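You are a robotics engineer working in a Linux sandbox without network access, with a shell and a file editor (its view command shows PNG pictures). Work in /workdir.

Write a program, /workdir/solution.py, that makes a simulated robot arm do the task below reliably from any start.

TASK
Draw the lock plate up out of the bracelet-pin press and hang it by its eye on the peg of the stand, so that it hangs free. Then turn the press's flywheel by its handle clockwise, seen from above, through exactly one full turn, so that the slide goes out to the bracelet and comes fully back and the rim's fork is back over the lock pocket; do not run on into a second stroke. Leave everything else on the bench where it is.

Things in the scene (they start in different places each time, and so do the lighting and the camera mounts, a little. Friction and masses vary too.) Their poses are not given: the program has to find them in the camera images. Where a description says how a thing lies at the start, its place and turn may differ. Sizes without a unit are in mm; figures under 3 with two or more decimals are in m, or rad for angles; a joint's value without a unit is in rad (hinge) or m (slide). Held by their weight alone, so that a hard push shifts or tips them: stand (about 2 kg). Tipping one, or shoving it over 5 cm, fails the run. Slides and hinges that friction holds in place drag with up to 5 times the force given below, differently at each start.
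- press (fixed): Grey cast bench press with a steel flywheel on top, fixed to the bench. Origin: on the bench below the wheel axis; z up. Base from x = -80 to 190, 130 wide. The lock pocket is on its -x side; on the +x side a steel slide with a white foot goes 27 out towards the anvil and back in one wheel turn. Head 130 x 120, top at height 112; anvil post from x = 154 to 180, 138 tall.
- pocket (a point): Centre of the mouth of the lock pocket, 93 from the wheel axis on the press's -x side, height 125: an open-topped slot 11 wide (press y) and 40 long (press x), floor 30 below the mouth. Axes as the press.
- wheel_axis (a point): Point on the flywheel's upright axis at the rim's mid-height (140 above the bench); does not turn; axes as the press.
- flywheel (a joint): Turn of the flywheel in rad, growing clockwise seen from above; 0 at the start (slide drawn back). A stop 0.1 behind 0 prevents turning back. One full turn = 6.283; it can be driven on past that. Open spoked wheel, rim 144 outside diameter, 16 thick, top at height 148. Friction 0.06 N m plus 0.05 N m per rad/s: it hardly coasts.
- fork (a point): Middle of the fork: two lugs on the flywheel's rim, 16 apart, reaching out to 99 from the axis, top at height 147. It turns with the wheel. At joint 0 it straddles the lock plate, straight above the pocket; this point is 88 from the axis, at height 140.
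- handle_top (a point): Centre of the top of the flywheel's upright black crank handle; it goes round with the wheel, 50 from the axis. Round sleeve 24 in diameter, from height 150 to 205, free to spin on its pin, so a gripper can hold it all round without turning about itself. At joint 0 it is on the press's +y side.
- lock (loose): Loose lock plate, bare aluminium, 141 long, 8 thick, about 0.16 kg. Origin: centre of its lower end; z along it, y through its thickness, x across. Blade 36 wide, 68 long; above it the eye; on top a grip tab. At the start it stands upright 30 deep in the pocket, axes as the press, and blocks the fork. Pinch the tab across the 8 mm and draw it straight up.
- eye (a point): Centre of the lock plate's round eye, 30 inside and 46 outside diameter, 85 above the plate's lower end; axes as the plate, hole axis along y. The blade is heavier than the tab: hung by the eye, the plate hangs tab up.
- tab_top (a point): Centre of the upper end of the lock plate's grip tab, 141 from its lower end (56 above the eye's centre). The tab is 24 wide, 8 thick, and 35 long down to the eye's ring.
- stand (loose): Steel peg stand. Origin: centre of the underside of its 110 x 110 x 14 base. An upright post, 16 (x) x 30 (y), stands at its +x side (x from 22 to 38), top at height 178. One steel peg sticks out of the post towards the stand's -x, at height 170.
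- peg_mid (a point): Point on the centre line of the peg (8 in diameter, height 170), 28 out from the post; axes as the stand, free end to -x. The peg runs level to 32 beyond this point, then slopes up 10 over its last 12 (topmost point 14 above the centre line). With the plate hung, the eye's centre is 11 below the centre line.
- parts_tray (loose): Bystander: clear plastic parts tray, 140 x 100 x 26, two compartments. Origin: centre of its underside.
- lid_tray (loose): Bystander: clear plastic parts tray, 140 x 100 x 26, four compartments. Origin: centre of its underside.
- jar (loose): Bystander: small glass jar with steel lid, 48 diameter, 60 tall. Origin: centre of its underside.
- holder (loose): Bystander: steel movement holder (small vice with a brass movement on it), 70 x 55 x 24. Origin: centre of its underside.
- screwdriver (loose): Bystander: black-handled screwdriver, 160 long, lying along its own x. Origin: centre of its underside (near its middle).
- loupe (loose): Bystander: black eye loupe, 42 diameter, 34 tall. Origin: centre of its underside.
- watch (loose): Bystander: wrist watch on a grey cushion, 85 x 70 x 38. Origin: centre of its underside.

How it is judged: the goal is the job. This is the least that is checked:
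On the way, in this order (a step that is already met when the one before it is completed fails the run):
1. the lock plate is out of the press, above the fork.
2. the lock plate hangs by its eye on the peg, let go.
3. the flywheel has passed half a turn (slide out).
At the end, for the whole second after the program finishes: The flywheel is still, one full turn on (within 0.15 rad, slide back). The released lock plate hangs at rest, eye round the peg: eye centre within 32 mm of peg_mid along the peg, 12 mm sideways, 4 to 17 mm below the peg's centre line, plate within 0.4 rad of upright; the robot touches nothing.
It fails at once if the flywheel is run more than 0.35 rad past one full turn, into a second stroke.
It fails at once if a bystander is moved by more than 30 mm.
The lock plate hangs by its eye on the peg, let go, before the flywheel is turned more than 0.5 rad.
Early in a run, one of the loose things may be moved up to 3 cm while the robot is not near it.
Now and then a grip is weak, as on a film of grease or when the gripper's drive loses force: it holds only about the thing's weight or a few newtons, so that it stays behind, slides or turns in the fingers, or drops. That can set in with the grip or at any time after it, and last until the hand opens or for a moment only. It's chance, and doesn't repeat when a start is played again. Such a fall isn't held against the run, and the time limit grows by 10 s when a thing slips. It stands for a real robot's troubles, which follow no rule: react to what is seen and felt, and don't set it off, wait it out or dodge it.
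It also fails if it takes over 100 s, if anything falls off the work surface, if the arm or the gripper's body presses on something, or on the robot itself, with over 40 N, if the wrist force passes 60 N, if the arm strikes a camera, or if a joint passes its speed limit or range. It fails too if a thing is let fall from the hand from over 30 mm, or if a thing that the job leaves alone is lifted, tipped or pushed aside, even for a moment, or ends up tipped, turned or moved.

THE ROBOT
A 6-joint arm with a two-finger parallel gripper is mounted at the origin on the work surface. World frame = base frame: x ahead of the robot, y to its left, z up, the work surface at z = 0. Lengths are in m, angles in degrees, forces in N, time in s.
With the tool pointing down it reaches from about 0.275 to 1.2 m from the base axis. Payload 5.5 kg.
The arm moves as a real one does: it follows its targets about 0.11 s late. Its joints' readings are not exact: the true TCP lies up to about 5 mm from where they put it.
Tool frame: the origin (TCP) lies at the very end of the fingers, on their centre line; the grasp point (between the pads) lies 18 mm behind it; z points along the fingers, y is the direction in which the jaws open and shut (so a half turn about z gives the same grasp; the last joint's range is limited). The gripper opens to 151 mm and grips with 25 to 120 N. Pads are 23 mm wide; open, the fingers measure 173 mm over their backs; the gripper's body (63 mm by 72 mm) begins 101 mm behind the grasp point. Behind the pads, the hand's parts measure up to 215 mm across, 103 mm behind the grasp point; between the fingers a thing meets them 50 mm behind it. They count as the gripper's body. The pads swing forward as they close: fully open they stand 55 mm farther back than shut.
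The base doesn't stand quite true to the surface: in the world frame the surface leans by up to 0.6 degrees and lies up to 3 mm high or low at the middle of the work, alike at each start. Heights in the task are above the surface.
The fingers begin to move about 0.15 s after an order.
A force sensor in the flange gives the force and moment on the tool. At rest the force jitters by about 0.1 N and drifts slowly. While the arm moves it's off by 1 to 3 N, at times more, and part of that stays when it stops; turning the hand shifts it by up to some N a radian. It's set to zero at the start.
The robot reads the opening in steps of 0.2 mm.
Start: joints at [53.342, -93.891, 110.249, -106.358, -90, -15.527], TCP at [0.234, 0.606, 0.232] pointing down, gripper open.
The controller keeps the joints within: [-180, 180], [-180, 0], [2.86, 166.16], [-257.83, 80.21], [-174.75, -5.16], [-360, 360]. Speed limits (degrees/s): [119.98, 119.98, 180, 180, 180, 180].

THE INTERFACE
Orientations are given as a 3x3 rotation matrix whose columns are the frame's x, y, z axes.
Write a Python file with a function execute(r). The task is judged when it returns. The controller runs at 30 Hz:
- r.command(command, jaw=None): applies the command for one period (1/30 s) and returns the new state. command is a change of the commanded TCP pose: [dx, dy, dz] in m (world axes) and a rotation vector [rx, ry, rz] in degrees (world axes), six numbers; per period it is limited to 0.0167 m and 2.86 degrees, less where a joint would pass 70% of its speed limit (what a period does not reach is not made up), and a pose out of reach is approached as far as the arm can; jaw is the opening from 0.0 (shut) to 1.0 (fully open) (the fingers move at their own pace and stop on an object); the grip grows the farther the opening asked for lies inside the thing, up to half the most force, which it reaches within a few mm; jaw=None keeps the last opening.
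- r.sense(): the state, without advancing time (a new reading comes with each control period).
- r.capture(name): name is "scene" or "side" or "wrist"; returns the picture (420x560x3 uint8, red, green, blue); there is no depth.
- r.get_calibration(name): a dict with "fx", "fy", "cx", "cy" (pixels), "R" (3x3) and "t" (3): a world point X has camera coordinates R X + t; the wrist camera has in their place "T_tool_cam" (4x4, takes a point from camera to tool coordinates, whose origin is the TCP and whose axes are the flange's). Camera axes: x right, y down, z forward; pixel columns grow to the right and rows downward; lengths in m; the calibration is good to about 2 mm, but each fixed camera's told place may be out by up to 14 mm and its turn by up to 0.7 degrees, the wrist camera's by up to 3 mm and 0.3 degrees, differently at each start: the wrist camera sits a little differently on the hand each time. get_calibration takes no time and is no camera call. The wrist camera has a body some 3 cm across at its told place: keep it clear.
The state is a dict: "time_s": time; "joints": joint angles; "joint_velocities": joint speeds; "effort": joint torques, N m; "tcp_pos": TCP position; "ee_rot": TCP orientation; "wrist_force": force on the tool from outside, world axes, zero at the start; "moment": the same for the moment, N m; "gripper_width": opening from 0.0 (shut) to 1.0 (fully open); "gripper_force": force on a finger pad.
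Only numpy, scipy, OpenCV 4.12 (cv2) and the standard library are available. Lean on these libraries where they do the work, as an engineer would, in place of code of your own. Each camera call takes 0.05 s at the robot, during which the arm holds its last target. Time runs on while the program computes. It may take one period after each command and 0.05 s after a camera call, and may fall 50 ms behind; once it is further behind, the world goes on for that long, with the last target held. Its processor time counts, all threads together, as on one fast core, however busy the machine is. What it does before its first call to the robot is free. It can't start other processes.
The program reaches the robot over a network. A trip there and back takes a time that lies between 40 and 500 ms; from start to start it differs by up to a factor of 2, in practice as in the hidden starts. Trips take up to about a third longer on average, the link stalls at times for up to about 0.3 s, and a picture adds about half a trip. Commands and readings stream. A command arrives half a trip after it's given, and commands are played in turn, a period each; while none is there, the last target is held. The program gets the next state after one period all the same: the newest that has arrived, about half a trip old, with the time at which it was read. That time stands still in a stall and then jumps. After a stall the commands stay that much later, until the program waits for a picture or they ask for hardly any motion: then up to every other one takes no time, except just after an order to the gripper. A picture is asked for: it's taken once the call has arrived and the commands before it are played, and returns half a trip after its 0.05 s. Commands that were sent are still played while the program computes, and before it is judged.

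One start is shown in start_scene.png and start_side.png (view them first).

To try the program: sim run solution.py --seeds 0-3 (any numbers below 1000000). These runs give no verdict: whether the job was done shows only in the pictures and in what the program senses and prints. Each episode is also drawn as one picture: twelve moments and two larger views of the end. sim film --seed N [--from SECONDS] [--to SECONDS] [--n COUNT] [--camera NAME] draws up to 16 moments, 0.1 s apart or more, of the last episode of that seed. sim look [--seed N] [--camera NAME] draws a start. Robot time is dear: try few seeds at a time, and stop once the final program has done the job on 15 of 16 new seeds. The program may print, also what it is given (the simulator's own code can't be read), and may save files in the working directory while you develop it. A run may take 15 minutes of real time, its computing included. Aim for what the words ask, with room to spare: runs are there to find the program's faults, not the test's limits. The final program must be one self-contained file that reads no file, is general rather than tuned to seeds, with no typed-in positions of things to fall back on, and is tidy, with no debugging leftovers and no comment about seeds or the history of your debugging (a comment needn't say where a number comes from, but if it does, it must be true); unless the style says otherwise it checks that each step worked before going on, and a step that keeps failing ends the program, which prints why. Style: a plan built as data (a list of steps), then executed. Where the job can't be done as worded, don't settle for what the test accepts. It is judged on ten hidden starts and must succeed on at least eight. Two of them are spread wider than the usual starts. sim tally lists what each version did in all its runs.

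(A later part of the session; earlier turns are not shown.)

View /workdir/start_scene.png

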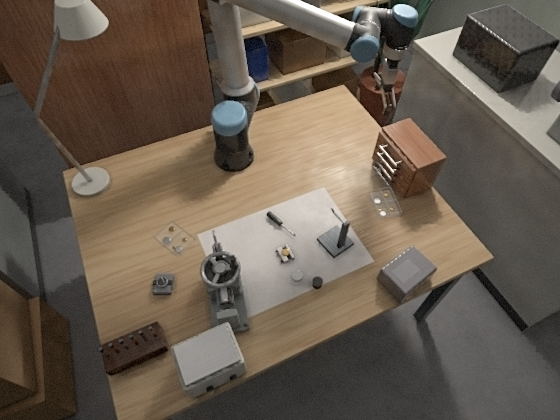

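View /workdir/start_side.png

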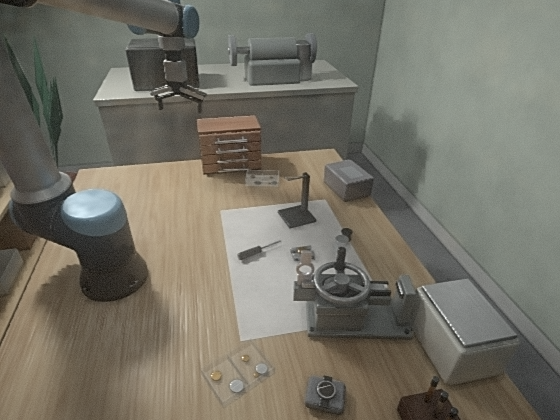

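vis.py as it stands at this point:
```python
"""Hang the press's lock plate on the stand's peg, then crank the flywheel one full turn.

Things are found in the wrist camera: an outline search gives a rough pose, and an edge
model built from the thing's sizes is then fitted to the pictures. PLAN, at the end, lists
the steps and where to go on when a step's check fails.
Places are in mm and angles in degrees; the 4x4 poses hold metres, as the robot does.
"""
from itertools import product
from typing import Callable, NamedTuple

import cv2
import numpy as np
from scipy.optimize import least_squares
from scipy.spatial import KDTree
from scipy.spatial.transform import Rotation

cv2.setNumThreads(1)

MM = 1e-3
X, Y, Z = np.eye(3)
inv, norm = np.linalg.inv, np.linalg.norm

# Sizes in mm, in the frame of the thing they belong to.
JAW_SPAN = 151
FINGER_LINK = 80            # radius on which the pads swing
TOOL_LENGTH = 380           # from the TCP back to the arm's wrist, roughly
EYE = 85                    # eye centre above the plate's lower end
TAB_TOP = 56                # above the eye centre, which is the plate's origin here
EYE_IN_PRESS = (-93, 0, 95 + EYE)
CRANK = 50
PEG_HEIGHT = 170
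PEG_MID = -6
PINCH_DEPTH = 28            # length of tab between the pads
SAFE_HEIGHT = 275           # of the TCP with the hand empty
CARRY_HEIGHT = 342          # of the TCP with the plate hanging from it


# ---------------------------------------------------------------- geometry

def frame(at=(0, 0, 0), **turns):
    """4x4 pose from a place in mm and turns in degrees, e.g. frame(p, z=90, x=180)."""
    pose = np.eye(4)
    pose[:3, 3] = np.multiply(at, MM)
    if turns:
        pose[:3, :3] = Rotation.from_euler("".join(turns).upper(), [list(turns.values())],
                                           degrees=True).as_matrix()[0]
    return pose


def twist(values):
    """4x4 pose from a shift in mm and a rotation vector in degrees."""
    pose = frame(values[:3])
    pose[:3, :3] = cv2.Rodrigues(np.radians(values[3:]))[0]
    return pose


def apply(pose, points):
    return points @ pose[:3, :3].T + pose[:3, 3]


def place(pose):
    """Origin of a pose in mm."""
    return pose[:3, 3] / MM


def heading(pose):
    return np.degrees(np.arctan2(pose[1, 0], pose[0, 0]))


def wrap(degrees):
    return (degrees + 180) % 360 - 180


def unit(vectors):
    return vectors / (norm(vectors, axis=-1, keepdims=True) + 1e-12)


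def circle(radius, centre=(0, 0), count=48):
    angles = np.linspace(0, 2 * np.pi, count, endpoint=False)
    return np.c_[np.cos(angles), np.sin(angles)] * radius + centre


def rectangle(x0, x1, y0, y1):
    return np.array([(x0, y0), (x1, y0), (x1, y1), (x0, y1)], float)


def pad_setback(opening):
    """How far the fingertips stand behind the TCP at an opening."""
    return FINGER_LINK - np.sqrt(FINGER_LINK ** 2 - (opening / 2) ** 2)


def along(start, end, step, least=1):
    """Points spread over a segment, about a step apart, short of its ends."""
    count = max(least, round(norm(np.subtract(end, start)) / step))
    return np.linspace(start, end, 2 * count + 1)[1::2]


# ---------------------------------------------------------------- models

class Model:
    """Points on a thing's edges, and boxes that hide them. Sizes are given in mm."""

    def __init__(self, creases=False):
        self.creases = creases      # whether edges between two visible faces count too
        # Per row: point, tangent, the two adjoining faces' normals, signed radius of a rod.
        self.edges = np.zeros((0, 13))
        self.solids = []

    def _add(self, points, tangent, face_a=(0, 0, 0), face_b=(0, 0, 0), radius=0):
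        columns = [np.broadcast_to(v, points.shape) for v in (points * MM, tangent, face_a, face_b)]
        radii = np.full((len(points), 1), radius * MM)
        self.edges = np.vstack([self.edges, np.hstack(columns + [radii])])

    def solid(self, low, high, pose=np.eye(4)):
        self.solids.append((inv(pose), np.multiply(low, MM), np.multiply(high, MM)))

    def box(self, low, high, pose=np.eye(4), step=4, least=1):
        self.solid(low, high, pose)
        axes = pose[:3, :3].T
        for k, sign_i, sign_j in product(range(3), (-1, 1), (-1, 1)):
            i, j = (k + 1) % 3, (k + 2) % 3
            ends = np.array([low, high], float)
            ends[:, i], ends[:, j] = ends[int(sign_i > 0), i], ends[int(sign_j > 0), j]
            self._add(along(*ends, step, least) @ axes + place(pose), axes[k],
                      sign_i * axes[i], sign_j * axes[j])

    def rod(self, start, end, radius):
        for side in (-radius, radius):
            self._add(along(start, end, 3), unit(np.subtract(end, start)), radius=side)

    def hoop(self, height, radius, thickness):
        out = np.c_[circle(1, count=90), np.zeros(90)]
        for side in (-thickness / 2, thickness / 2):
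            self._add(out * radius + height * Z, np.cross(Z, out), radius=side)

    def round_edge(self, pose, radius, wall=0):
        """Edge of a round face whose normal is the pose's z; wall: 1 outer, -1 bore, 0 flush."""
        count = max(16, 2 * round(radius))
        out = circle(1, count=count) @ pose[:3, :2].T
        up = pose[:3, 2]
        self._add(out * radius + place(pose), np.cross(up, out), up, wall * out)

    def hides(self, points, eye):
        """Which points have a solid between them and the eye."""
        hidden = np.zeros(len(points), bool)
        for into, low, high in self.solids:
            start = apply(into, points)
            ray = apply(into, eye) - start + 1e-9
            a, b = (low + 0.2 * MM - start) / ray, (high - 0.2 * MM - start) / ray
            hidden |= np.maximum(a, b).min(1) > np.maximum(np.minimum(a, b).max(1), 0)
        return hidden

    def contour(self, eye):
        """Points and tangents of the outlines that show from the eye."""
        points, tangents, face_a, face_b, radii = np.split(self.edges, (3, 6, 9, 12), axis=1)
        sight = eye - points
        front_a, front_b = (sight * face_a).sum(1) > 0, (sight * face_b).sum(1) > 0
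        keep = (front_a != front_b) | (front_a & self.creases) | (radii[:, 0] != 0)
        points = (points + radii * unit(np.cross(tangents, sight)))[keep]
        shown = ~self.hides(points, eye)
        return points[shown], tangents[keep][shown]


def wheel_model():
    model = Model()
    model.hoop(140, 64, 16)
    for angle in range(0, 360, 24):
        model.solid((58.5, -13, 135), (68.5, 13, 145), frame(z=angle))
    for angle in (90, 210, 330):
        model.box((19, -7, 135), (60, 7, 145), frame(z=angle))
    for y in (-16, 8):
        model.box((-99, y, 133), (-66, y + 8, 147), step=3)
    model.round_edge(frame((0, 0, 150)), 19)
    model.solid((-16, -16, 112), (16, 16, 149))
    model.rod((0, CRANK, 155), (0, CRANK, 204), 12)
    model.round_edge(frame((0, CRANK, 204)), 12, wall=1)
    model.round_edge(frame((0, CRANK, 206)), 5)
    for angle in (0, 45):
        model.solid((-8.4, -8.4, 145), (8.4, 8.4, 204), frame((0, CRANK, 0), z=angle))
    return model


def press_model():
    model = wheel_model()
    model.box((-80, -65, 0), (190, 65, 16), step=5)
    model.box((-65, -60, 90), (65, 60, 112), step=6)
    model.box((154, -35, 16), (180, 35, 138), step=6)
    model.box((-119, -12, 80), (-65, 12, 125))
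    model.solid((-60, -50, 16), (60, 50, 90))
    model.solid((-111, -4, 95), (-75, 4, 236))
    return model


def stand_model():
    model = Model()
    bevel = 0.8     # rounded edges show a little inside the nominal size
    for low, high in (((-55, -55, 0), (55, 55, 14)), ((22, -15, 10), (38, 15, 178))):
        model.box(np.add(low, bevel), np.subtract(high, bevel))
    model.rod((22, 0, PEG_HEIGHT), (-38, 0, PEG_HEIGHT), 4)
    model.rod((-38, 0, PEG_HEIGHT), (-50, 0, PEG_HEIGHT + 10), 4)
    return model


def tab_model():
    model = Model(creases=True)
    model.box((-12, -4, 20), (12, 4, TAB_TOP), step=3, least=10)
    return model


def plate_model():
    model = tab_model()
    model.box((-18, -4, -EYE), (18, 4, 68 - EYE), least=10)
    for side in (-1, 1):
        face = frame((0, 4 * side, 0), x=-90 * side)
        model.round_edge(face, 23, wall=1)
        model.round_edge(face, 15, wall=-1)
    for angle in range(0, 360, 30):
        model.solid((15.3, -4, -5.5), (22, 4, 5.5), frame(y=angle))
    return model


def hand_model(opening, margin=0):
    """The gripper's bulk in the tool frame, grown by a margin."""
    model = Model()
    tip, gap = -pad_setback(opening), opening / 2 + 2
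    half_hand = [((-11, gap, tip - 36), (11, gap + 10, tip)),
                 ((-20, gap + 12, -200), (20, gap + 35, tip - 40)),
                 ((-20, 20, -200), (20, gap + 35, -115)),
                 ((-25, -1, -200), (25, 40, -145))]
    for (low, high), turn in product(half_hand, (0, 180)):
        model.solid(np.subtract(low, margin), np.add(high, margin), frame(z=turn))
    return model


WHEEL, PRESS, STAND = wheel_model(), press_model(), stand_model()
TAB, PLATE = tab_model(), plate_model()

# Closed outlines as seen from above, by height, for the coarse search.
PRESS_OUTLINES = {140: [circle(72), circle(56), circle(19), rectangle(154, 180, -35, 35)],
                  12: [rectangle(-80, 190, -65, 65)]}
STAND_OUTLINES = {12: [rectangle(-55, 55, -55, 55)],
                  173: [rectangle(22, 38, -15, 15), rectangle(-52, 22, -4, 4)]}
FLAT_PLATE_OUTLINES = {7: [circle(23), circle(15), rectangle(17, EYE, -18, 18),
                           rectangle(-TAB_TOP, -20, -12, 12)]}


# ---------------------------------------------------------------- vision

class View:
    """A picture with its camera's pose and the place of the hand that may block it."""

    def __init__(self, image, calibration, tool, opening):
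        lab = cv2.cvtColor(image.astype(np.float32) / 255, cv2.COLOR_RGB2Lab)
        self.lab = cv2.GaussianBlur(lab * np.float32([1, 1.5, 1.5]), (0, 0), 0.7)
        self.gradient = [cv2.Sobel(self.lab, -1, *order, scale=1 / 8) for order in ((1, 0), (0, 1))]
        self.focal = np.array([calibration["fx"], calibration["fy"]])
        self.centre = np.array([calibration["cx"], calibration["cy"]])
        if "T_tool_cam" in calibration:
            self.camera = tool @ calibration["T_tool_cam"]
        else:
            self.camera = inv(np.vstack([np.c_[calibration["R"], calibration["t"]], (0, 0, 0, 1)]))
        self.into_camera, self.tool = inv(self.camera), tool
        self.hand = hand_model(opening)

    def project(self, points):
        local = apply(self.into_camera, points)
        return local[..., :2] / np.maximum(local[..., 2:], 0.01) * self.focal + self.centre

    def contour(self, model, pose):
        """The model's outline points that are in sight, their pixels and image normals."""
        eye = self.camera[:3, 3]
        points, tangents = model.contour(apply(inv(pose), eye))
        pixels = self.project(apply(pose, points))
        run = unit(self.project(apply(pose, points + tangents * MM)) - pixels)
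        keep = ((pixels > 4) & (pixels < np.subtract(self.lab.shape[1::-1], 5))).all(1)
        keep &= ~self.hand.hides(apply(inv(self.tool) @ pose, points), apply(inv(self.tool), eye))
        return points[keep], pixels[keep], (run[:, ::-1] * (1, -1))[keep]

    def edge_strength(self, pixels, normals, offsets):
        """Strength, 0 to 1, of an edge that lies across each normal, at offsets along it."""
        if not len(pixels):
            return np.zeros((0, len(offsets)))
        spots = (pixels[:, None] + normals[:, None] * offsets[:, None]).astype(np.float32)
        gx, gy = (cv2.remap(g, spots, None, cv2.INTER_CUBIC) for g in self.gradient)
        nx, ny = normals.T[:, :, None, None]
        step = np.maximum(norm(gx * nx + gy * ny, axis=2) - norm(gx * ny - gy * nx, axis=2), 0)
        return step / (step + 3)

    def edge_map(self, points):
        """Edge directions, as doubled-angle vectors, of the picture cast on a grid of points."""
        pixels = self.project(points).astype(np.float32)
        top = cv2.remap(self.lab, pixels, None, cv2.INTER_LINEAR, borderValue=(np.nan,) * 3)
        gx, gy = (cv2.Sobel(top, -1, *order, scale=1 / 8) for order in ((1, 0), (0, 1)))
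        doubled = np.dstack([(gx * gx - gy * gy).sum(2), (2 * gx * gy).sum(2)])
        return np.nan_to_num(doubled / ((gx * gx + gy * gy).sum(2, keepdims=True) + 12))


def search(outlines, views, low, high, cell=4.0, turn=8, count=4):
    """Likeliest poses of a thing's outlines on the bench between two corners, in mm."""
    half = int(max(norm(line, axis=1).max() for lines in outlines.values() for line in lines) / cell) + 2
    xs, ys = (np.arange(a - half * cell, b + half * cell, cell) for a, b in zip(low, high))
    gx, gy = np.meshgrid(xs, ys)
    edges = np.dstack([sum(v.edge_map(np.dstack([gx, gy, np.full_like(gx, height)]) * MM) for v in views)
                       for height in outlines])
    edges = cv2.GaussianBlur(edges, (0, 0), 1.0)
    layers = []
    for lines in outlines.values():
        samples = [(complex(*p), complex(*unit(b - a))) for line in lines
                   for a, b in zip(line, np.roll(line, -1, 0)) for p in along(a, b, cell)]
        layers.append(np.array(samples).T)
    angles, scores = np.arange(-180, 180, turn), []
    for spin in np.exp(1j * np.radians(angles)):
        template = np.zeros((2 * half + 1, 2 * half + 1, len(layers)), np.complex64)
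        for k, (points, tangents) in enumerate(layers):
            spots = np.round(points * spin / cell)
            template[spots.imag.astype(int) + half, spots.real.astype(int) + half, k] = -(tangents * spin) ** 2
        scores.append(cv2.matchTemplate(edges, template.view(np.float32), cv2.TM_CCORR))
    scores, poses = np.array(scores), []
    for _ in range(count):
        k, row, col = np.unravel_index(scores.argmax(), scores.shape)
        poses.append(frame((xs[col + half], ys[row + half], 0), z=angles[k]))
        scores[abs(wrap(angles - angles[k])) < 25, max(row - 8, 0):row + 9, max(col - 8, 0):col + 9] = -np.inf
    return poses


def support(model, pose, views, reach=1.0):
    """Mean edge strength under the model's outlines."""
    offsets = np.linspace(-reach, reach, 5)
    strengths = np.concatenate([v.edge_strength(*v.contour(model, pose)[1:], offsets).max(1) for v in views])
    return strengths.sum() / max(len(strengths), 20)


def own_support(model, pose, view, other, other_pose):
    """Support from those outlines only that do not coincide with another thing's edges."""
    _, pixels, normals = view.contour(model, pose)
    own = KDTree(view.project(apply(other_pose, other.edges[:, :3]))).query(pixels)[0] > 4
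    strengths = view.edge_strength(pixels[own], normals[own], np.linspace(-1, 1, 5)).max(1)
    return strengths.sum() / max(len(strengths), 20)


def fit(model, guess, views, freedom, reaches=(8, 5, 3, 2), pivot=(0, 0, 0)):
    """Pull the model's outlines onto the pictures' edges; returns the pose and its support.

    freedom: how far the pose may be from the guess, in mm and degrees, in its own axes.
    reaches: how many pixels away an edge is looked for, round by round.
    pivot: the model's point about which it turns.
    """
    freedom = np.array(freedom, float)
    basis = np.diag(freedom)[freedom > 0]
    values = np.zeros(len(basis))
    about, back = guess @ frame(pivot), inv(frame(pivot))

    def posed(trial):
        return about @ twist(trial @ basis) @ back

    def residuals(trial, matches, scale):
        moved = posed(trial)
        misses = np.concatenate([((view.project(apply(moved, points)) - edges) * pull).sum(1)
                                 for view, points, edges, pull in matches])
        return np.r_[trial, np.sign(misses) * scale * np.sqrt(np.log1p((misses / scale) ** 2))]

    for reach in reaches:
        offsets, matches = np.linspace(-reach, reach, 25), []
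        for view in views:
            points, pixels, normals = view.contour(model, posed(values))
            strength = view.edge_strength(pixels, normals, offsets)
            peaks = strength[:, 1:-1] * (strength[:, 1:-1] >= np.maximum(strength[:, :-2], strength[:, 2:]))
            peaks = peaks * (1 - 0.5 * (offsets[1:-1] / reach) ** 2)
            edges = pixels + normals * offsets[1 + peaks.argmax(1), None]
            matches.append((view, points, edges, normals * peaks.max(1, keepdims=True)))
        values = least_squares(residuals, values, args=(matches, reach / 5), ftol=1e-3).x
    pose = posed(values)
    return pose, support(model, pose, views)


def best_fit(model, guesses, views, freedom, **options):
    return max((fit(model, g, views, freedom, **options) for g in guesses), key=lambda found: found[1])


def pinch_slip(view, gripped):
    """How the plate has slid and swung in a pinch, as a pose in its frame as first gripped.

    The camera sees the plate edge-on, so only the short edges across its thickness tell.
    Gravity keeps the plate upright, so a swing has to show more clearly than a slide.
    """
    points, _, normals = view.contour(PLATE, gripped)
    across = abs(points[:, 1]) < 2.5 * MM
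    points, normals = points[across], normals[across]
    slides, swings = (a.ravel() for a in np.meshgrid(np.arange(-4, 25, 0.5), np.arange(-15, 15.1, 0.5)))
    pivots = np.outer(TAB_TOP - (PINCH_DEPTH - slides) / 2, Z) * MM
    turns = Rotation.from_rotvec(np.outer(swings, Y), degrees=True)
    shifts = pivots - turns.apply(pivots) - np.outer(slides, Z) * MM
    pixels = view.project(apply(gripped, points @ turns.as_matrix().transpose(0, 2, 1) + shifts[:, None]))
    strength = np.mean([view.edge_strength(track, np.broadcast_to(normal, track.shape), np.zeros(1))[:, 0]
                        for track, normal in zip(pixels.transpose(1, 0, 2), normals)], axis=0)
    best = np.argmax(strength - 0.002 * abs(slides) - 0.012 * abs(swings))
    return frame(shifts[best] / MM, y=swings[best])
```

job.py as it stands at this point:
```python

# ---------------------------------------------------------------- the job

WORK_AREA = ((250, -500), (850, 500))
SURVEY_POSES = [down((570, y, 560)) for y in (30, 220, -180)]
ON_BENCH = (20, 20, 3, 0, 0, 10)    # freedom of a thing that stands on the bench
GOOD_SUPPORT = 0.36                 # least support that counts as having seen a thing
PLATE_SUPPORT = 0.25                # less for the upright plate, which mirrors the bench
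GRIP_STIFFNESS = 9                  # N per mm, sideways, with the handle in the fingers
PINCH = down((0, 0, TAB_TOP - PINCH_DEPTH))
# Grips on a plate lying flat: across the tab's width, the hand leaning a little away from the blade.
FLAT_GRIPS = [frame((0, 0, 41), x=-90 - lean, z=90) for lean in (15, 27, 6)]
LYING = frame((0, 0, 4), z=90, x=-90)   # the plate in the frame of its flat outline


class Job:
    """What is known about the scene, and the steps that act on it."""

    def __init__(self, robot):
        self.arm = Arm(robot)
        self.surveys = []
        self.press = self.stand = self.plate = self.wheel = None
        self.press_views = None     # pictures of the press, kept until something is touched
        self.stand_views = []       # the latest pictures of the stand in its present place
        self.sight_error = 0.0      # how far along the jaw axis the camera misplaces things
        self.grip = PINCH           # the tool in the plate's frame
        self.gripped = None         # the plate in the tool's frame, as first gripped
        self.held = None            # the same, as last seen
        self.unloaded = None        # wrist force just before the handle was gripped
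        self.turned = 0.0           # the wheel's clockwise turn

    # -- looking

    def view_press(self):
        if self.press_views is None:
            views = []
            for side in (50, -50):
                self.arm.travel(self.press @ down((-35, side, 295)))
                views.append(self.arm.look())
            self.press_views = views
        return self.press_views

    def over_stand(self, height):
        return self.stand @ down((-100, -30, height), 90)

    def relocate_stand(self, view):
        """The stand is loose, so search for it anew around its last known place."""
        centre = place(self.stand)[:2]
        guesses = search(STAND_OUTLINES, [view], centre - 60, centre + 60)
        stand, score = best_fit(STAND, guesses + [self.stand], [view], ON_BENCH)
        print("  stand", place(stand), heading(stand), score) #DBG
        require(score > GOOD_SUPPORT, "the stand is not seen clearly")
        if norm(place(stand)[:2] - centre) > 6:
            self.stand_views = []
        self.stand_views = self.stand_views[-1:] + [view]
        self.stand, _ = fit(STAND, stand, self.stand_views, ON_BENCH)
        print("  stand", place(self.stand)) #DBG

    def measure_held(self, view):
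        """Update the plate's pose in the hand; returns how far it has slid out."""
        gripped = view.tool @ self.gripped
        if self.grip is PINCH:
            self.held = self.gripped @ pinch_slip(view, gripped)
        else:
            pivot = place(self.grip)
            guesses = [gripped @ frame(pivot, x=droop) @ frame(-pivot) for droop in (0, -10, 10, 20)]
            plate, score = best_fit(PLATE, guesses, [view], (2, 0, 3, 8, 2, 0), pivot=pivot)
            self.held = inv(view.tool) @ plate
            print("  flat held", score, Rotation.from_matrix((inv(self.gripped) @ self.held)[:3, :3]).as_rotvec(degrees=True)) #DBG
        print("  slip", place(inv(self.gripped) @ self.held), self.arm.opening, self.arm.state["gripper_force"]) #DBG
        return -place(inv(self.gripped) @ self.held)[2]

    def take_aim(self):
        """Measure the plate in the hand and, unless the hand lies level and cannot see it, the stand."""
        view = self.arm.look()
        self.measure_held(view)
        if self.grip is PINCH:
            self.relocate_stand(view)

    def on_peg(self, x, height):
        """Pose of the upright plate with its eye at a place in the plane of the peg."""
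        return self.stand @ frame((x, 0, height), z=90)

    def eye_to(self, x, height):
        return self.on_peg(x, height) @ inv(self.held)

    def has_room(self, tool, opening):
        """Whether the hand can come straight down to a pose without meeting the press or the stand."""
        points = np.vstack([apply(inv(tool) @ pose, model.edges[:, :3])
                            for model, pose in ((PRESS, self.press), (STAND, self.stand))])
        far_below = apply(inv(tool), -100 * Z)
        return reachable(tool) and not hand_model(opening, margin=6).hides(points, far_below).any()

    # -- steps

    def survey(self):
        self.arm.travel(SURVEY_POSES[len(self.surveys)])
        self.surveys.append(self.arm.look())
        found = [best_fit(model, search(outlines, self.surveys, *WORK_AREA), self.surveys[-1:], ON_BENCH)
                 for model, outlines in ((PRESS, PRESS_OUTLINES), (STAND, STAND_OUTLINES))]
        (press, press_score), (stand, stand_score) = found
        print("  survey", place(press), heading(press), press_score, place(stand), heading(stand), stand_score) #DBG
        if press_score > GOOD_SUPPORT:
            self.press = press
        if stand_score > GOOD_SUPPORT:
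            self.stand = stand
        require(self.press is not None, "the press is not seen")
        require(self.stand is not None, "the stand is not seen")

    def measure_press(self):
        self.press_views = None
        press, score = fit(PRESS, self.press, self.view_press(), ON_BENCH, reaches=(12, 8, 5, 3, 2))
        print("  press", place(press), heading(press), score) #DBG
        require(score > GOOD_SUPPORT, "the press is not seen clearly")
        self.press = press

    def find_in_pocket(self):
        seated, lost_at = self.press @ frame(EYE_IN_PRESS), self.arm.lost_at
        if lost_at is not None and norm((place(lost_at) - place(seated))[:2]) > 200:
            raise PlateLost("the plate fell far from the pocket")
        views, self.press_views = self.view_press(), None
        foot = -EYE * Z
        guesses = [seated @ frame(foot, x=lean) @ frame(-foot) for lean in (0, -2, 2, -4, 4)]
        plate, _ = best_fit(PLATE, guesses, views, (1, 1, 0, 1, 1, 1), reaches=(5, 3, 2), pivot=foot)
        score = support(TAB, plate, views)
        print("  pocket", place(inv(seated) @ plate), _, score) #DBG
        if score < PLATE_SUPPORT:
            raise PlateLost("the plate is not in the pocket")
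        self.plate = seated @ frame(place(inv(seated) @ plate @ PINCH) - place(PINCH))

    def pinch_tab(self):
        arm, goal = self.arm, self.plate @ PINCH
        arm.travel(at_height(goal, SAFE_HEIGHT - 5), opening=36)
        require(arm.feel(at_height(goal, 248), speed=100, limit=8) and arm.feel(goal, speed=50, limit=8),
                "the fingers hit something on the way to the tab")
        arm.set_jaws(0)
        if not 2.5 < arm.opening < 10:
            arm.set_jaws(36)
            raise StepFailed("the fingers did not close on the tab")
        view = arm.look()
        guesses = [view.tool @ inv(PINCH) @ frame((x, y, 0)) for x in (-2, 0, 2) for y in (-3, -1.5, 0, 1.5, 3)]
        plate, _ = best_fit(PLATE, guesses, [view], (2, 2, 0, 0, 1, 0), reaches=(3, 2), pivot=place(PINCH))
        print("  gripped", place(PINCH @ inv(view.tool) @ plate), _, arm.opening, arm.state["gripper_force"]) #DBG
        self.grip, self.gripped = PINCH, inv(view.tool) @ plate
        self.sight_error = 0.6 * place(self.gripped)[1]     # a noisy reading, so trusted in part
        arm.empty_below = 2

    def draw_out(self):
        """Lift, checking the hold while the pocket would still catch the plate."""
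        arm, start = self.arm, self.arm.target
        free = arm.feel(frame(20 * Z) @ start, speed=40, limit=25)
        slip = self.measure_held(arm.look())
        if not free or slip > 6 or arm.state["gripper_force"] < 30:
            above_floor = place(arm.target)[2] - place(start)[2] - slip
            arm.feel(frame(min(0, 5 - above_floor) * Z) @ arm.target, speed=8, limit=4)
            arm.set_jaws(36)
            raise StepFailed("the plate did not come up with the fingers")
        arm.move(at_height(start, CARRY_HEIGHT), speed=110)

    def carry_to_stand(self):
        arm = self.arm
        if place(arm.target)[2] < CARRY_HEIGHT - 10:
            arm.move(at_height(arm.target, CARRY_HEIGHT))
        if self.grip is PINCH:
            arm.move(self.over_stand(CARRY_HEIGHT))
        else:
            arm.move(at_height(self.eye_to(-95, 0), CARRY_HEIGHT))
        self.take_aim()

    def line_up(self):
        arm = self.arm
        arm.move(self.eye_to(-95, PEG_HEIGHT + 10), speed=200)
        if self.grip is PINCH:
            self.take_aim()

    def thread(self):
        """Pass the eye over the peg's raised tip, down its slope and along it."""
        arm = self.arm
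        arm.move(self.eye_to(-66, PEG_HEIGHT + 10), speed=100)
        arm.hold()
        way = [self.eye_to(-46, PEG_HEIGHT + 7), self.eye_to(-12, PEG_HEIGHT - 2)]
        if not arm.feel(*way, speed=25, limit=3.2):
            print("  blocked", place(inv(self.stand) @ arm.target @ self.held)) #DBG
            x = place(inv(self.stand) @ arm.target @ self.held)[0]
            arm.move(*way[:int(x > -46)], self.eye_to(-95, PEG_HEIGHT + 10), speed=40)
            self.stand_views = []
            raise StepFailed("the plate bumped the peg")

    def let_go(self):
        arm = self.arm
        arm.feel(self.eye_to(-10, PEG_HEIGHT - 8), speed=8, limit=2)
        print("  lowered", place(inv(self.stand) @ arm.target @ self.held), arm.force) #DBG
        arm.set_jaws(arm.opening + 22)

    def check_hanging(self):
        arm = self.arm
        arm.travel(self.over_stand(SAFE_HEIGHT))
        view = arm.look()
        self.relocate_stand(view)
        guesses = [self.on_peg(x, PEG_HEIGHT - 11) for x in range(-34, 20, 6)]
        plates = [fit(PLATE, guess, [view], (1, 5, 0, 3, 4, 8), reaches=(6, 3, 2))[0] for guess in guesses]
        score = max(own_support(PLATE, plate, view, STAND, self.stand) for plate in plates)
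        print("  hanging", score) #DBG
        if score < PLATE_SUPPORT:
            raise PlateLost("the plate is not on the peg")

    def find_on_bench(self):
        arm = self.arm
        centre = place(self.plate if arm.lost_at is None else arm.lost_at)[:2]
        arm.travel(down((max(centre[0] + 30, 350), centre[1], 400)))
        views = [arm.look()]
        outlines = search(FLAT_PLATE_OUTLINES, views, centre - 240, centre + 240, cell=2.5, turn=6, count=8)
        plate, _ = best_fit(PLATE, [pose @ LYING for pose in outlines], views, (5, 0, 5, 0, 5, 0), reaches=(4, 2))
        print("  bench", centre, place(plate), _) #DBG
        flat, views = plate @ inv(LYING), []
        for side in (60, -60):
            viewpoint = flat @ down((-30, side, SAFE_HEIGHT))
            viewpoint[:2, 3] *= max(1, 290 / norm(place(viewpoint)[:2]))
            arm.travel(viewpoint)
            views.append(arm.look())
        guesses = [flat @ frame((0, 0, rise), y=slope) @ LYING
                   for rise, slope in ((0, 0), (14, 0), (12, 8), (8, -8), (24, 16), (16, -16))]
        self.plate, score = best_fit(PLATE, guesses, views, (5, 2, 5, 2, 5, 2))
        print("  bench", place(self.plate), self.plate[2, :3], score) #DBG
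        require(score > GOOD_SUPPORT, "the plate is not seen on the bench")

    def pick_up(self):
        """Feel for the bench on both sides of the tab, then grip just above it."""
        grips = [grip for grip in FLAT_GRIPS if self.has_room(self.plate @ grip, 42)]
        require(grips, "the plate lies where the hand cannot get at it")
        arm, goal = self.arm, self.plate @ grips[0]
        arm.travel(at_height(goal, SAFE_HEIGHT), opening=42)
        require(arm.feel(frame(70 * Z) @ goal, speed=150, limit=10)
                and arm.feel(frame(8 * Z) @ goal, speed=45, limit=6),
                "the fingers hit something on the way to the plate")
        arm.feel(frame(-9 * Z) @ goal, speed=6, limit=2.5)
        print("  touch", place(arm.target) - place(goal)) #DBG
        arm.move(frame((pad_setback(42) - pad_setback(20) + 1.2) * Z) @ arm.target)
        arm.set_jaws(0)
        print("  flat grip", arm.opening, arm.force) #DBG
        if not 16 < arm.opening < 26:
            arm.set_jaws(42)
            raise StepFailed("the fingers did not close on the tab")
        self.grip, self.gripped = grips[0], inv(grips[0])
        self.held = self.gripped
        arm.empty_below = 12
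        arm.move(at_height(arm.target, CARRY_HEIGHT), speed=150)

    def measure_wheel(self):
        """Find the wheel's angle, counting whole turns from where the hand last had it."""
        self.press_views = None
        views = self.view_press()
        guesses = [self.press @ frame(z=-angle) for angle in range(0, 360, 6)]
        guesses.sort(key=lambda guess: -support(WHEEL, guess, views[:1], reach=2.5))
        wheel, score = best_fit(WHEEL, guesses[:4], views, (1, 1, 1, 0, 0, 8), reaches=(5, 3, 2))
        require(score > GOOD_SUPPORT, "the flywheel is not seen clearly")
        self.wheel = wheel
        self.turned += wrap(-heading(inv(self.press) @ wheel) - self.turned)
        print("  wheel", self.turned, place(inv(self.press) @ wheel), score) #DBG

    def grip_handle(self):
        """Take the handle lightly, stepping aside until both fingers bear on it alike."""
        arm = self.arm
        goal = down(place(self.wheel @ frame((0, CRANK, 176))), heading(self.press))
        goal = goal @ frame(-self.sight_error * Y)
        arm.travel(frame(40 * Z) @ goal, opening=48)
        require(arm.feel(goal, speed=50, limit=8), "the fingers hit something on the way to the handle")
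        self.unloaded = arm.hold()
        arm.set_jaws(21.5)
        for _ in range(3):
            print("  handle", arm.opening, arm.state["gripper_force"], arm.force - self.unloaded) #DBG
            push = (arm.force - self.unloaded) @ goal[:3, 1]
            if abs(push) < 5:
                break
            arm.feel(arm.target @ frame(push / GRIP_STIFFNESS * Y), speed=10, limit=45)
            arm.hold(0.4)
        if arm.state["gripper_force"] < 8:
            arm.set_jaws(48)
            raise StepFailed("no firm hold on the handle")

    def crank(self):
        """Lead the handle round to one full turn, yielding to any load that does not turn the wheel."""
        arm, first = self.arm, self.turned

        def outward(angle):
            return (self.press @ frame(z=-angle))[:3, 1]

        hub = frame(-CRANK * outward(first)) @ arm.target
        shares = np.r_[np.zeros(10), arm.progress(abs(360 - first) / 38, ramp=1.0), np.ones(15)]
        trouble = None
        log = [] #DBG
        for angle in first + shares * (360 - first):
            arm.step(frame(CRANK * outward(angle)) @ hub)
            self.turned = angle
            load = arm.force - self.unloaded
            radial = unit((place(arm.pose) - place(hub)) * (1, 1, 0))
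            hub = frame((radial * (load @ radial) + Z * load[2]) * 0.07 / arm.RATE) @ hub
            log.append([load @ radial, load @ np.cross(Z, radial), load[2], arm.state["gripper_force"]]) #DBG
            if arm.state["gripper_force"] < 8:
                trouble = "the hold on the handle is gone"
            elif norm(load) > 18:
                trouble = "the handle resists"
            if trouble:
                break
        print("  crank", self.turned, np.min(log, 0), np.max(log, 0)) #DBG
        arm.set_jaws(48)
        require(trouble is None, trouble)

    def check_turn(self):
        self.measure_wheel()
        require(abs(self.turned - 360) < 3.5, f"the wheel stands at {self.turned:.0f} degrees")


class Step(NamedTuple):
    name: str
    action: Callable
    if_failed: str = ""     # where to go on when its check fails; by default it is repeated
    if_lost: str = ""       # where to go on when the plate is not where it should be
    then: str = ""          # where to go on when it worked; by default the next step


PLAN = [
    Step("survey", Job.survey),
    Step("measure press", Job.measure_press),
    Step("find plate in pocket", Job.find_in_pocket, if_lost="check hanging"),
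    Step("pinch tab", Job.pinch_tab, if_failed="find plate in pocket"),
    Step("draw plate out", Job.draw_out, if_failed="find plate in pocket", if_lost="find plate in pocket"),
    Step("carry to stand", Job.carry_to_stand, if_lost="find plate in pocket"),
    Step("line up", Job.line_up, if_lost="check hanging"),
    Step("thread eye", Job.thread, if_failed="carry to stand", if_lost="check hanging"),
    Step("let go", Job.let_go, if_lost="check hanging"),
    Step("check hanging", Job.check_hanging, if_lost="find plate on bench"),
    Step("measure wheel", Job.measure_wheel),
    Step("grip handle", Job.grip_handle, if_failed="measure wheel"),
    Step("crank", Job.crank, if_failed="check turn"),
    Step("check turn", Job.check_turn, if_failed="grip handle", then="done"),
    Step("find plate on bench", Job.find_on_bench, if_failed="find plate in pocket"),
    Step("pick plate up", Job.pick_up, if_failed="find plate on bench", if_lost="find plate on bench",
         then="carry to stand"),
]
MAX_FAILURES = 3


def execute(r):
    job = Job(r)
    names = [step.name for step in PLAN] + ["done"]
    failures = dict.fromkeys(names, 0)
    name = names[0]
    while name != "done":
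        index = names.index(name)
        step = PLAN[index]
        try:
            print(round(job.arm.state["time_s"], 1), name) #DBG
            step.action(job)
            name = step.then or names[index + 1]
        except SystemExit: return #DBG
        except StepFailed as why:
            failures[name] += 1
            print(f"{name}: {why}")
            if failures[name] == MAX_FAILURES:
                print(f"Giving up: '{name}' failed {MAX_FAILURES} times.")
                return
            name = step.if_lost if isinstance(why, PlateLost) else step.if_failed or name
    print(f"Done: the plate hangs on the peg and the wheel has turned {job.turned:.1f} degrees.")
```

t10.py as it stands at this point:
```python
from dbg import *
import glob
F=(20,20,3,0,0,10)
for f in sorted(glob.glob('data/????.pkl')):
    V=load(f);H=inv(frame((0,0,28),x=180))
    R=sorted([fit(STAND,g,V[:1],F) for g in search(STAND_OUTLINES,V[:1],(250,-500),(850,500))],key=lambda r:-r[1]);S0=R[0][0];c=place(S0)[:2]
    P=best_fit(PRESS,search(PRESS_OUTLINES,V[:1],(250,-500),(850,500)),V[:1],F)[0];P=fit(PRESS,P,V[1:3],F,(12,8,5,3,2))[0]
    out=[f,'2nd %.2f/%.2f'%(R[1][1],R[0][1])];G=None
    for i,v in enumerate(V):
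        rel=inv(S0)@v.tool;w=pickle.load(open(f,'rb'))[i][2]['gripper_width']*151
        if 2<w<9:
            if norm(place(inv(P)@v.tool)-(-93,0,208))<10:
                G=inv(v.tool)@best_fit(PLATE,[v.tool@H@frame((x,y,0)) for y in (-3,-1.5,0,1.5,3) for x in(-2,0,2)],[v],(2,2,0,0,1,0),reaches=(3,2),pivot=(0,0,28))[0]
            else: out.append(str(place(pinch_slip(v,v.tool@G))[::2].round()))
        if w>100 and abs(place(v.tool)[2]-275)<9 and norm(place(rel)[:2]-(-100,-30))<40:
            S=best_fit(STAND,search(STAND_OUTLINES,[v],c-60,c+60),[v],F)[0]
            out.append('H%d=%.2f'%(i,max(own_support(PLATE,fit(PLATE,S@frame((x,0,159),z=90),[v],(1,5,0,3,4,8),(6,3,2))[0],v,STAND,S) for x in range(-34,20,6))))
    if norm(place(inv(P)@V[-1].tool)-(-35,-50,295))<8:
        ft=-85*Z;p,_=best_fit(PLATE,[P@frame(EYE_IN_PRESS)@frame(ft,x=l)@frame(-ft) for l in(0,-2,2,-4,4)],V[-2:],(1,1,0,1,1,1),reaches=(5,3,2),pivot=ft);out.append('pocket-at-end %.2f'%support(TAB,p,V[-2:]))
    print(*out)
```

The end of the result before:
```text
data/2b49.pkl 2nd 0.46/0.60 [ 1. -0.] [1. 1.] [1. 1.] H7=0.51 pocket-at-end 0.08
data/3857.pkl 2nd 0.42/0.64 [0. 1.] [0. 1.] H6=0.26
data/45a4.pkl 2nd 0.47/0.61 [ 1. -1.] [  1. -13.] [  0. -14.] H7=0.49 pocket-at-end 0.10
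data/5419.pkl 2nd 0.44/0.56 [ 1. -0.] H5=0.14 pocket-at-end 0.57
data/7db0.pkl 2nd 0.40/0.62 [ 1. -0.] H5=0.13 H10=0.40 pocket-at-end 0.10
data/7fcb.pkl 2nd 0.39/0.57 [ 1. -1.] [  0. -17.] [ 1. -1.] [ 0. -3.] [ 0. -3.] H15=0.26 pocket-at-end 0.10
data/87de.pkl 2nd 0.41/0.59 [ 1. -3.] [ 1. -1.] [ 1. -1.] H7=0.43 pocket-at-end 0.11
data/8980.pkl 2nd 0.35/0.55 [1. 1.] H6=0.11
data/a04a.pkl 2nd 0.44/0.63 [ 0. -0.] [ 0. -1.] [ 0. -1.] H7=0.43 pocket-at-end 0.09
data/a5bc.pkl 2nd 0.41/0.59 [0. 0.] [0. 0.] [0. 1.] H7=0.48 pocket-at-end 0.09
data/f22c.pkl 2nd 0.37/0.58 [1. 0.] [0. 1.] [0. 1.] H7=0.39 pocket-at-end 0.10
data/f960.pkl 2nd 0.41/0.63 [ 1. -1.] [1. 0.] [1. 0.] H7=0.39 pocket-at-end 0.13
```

```bash
cd /workdir; python3 - <<'E'
def rep(a,b):
    global s
    assert a in s,a
    s=s.replace(a,b)
s=open('vis.py').read()
rep("from scipy.spatial import KDTree\n","")
s=s[:s.index("def own_support")]+s[s.index("def fit(model"):]
open('vis.py','w').write(s)
s=open('job.py').read()
a=s.index("        guesses = [self.on_peg(x, PEG_HEIGHT - 11)");b=s.index('            raise PlateLost("the plate is not on the peg")')
s=s[:a]+'''        guesses = [self.on_peg(x, PEG_HEIGHT - 11) for x in range(-34, 0, 6)]
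        plate, _ = best_fit(PLATE, guesses, [view], (1, 5, 0, 3, 4, 8), reaches=(6, 3, 2))
        print("  hanging", place(inv(self.stand) @ plate), _, support(TAB, plate, [view])) #DBG
        if support(TAB, plate, [view]) < TAB_SUPPORT:
'''+s[b:]
rep('''    def check_hanging(self):
''','''    def check_hanging(self):
        """Look for the tab above the peg, short of the post, whose top looks much like it."""
''')
rep("PLATE_SUPPORT = 0.25                # less for the upright plate, which mirrors the bench","TAB_SUPPORT = 0.3                   # less for the tab, which mirrors the bench")
rep("PLATE_SUPPORT","TAB_SUPPORT")
open('job.py','w').write(s)
s=open('t10.py').read()
a=s.index("            out.append('H%d");b=s.index("    if norm(place(inv(P)@V[-1]")
s=s[:a]+"            out.append('H%d=%.2f'%(i,support(TAB,best_fit(PLATE,[S@frame((x,0,159),z=90) for x in range(-34,0,6)],[v],(1,5,0,3,4,8),reaches=(6,3,2))[0],[v])))\n"+s[b:]
s+='''    for i in range(1,len(V)-1):
      if f.endswith('7fcb.pkl') and norm(place(inv(P)@V[i].tool)-(-35,50,295))<8:
        ft=-85*Z
        print([ (place(inv(P)@p@frame((0,0,56)))[1].round(1).item(),round(float(_),2),round(float(support(TAB,p,V[i:i+2])),2)) for p,_ in [fit(PLATE,P@frame(EYE_IN_PRESS)@frame(ft,x=l)@frame(-ft),V[i:i+2],(1,1,0,1,1,1),reaches=(5,3,2),pivot=ft) for l in range(-6,7)]])
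'''
open('t10.py','w').write(s)
E
OMP_NUM_THREADS=1 python3 t10.py
```

```text
data/2b49.pkl 2nd 0.46/0.60 [ 1. -0.] [1. 1.] [1. 1.] H7=0.57 pocket-at-end 0.08
data/3857.pkl 2nd 0.42/0.64 [0. 1.] [0. 1.] H6=0.20
data/45a4.pkl 2nd 0.47/0.61 [ 1. -1.] [  1. -13.] [  0. -14.] H7=0.56 pocket-at-end 0.10
data/5419.pkl 2nd 0.44/0.56 [ 1. -0.] H5=0.29 pocket-at-end 0.57
data/7db0.pkl 2nd 0.40/0.62 [ 1. -0.] H5=0.14 H10=0.59 pocket-at-end 0.10
data/7fcb.pkl 2nd 0.39/0.57 [ 1. -1.] [  0. -17.] [ 1. -1.] [ 0. -3.] [ 0. -3.] H15=0.52 pocket-at-end 0.10
[(11.5, 0.31, 0.22), (10.0, 0.33, 0.25), (8.9, 0.29, 0.24), (8.6, 0.29, 0.24), (3.1, 0.29, 0.28), (-0.1, 0.44, 0.54), (-0.2, 0.44, 0.54), (-0.2, 0.43, 0.54), (-6.0, 0.3, 0.23), (-8.1, 0.28, 0.22), (-8.4, 0.28, 0.23), (-11.2, 0.27, 0.21), (-15.0, 0.22, 0.13)]
[(14.1, 0.19, 0.1), (11.5, 0.2, 0.1), (10.1, 0.23, 0.12), (7.1, 0.25, 0.12), (5.8, 0.24, 0.13), (1.2, 0.22, 0.14), (-1.8, 0.25, 0.21), (-4.6, 0.28, 0.23), (-4.8, 0.27, 0.23), (-7.4, 0.29, 0.22), (-12.2, 0.45, 0.55), (-12.3, 0.45, 0.55), (-12.4, 0.45, 0.55)]
[(12.0, 0.27, 0.19), (11.5, 0.27, 0.18), (11.2, 0.27, 0.18), (4.7, 0.31, 0.33), (4.2, 0.3, 0.34), (3.9, 0.3, 0.35), (-2.8, 0.33, 0.4), (-3.2, 0.32, 0.4), (-3.4, 0.32, 0.4), (-5.7, 0.29, 0.31), (-10.2, 0.25, 0.2), (-11.8, 0.25, 0.19), (-14.9, 0.24, 0.14)]
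[(16.5, 0.14, 0.09), (10.2, 0.16, 0.1), (9.7, 0.18, 0.11), (8.9, 0.2, 0.11), (6.9, 0.21, 0.1), (4.2, 0.2, 0.1), (0.6, 0.16, 0.09), (-3.8, 0.15, 0.06), (-5.1, 0.15, 0.06), (-8.9, 0.15, 0.05), (-12.6, 0.19, 0.08), (-14.7, 0.2, 0.09), (-16.1, 0.21, 0.09)]
[(16.8, 0.17, 0.1), (9.3, 0.19, 0.11), (7.7, 0.2, 0.11), (7.4, 0.22, 0.1), (7.0, 0.22, 0.1), (6.7, 0.22, 0.1), (1.9, 0.19, 0.09), (-3.6, 0.15, 0.06), (-5.0, 0.15, 0.05), (-6.8, 0.16, 0.05), (-11.6, 0.19, 0.08), (-14.3, 0.21, 0.09), (-16.9, 0.21, 0.1)]
data/87de.pkl 2nd 0.41/0.59 [ 1. -3.] [ 1. -1.] [ 1. -1.] H7=0.49 pocket-at-end 0.11
data/8980.pkl 2nd 0.35/0.55 [1. 1.] H6=0.16
data/a04a.pkl 2nd 0.44/0.63 [ 0. -0.] [ 0. -1.] [ 0. -1.] H7=0.52 pocket-at-end 0.09
data/a5bc.pkl 2nd 0.41/0.59 [0. 0.] [0. 0.] [0. 1.] H7=0.51 pocket-at-end 0.09
data/f22c.pkl 2nd 0.37/0.58 [1. 0.] [0. 1.] [0. 1.] H7=0.56 pocket-at-end 0.10
data/f960.pkl 2nd 0.41/0.63 [ 1. -1.] [1. 0.] [1. 0.] H7=0.45 pocket-at-end 0.13
```

```bash
cd /workdir; python3 - <<'E'
def rep(a,b):
    global s
    assert a in s,a
    s=s.replace(a,b)
s=open('job.py').read()
rep("support(TAB, plate, [view]) < TAB_SUPPORT","support(TAB, plate, [view]) < GOOD_SUPPORT")
rep("TAB_SUPPORT = 0.3                   # less for the tab, which mirrors the bench","POCKET_SUPPORT = 0.25               # less for the tab over the pocket, where nothing resembles it")
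rep("TAB_SUPPORT","POCKET_SUPPORT")
rep("for lean in (0, -2, 2, -4, 4)]","for lean in np.arange(-4.5, 5, 1.5)]")
rep("        self.plate = seated @ frame(place(inv(seated) @ plate @ PINCH) - place(PINCH))","        # A sideways lean is left out: the closing fingers set the plate upright.\n        self.plate = seated @ frame(place(inv(seated) @ plate @ PINCH) * X)")
rep("opening=36","opening=OPEN");rep("set_jaws(36)","set_jaws(OPEN)");rep("opening=48","opening=OPEN");rep("set_jaws(48)","set_jaws(OPEN)")
rep("opening=42","opening=OPEN_FLAT");rep("set_jaws(42)","set_jaws(OPEN_FLAT)");rep("grip, 42)","grip, OPEN_FLAT)");rep("pad_setback(42)","pad_setback(OPEN_FLAT)")
rep("PINCH = down(","OPEN, OPEN_FLAT = 48, 42            # openings on approach: in general, and to the plate lying flat\nPINCH = down(")
rep('''    def draw_out(self):
        """Lift, checking the hold while the pocket would still catch the plate."""''','''    def start_drawing(self):
        """Begin the lift and check the hold while the pocket would still catch the plate."""''')
rep('''        arm.move(at_height(start, CARRY_HEIGHT), speed=110)
''','''
    def lift(self):
        self.arm.move(at_height(self.arm.target, CARRY_HEIGHT), speed=130)
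''')
rep('''        if place(arm.target)[2] < CARRY_HEIGHT - 10:
            arm.move(at_height(arm.target, CARRY_HEIGHT))
''','')
rep("        arm.move(at_height(arm.target, CARRY_HEIGHT), speed=150)\n","")
rep('''            x = place(inv(self.stand) @ arm.target @ self.held)[0]
            arm.move(*way[:int(x > -46)], self.eye_to(-95, PEG_HEIGHT + 10), speed=40)
''','''            if place(inv(self.stand) @ arm.target @ self.held)[0] > -46:
                arm.move(over_tip, speed=40)
            arm.move(self.eye_to(-95, PEG_HEIGHT + 10), speed=60)
''')
rep('''        way = [self.eye_to(-46, PEG_HEIGHT + 7), self.eye_to(-12, PEG_HEIGHT - 2)]
        if not arm.feel(*way, speed''','''        over_tip = self.eye_to(-46, PEG_HEIGHT + 7)
        if not arm.feel(over_tip, self.eye_to(-12, PEG_HEIGHT - 2), speed''')
rep('''    Step("draw plate out", Job.draw_out, if_failed="find plate in pocket", if_lost="find plate in pocket"),
''','''    Step("start drawing", Job.start_drawing, if_failed="find plate in pocket", if_lost="find plate in pocket"),
    Step("lift plate", Job.lift, if_lost="find plate in pocket"),
''')
rep('if_failed="carry to stand"','if_failed="lift plate"');rep('then="carry to stand"','then="lift plate"')
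rep('''    Step("find plate on bench",''','''    # Reached only when the plate has fallen.
    Step("find plate on bench",''')
rep('''        shares = np.r_[np.zeros(10), arm.progress(abs(360 - first) / 38,''','''        shares = np.r_[np.zeros(10), arm.progress(abs(360 - first) / CRANK_SPEED,''')
rep("* 0.07 /","* CRANK_YIELD /")
rep("GRIP_STIFFNESS = 9 ","CRANK_SPEED = 38                    # degrees per second\nCRANK_YIELD = 0.07                  # mm per second and N\nGRIP_STIFFNESS = 9 ")
open('job.py','w').write(s)
s=open('vis.py').read()
rep("PEG_MID = -6\n","")
rep('''        if "T_tool_cam" in calibration:
            self.camera = tool @ calibration["T_tool_cam"]
        else:
            self.camera = inv(np.vstack([np.c_[calibration["R"], calibration["t"]], (0, 0, 0, 1)]))
''','''        self.camera = tool @ calibration["T_tool_cam"]
''')
rep('"""A picture with','"""A wrist picture with')
open('vis.py','w').write(s)
E
cat vis.py arm.py job.py | grep -v '#DBG' > solution.py; wc -l solution.py; awk 'length>115' solution.py; sim run solution.py --seeds 100-107
```

```text
892 solution.py
seed 100: ran (59.07 s, 2.41 s of it while the program computed)
  peaks (forces smoothed over 0.04 s; joint_speed as a share of its limit): {'wrist_N': 9.0, 'joint_speed': 0.54}
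  printed:
    Done: the plate hangs on the peg and the wheel has turned 359.5 degrees.
seed 101: ran (56.73 s, 2.62 s of it while the program computed)
  peaks (forces smoothed over 0.04 s; joint_speed as a share of its limit): {'wrist_N': 10.67, 'joint_speed': 0.33}
  printed:
    Done: the plate hangs on the peg and the wheel has turned 359.1 degrees.
seed 102: ran (58.43 s, 2.24 s of it while the program computed)
  peaks (forces smoothed over 0.04 s; joint_speed as a share of its limit): {'wrist_N': 8.2, 'joint_speed': 0.55}
  printed:
    Done: the plate hangs on the peg and the wheel has turned 359.4 degrees.
seed 103: ran (58.24 s, 2.33 s of it while the program computed)
  peaks (forces smoothed over 0.04 s; joint_speed as a share of its limit): {'wrist_N': 16.34, 'joint_speed': 0.53}
  printed:
    Done: the plate hangs on the peg and the wheel has turned 358.9 degrees.
seed 104: ran (57.59 s, 2.69 s of it while the program computed)
  peaks (forces smoothed over 0.04 s; joint_speed as a share of its limit): {'wrist_N': 9.99, 'joint_speed': 0.51}
  printed:
    Done: the plate hangs on the peg and the wheel has turned 358.9 degrees.
seed 105: ran (57.92 s, 2.65 s of it while the program computed)
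  peaks (forces smoothed over 0.04 s; joint_speed as a share of its limit): {'wrist_N': 12.04, 'joint_speed': 0.46}
  printed:
    Done: the plate hangs on the peg and the wheel has turned 358.5 degrees.
seed 106: ran (57.16 s, 2.69 s of it while the program computed)
  peaks (forces smoothed over 0.04 s; joint_speed as a share of its limit): {'wrist_N': 12.8, 'joint_speed': 0.27}
  printed:
    Done: the plate hangs on the peg and the wheel has turned 359.2 degrees.
seed 107: ran (73.41 s, 3.25 s of it while the program computed)
  peaks (forces smoothed over 0.04 s; joint_speed as a share of its limit): {'wrist_N': 9.32, 'joint_speed': 0.49}
  printed:
    start drawing: the plate did not come up with the fingers
    Done: the plate hangs on the peg and the wheel has turned 359.0 degrees.
seed 100 drawn, picture: /workdir/pics/film_30_100.png
seed 101 drawn, picture: /workdir/pics/film_30_101.png
seed 102 drawn, picture: /workdir/pics/film_30_102.png
seed 103 drawn, picture: /workdir/pics/film_30_103.png
seed 104 drawn, picture: /workdir/pics/film_30_104.png
seed 105 drawn, picture: /workdir/pics/film_30_105.png
seed 106 drawn, picture: /workdir/pics/film_30_106.png
seed 107 drawn, picture: /workdir/pics/film_30_107.png
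8 run
```

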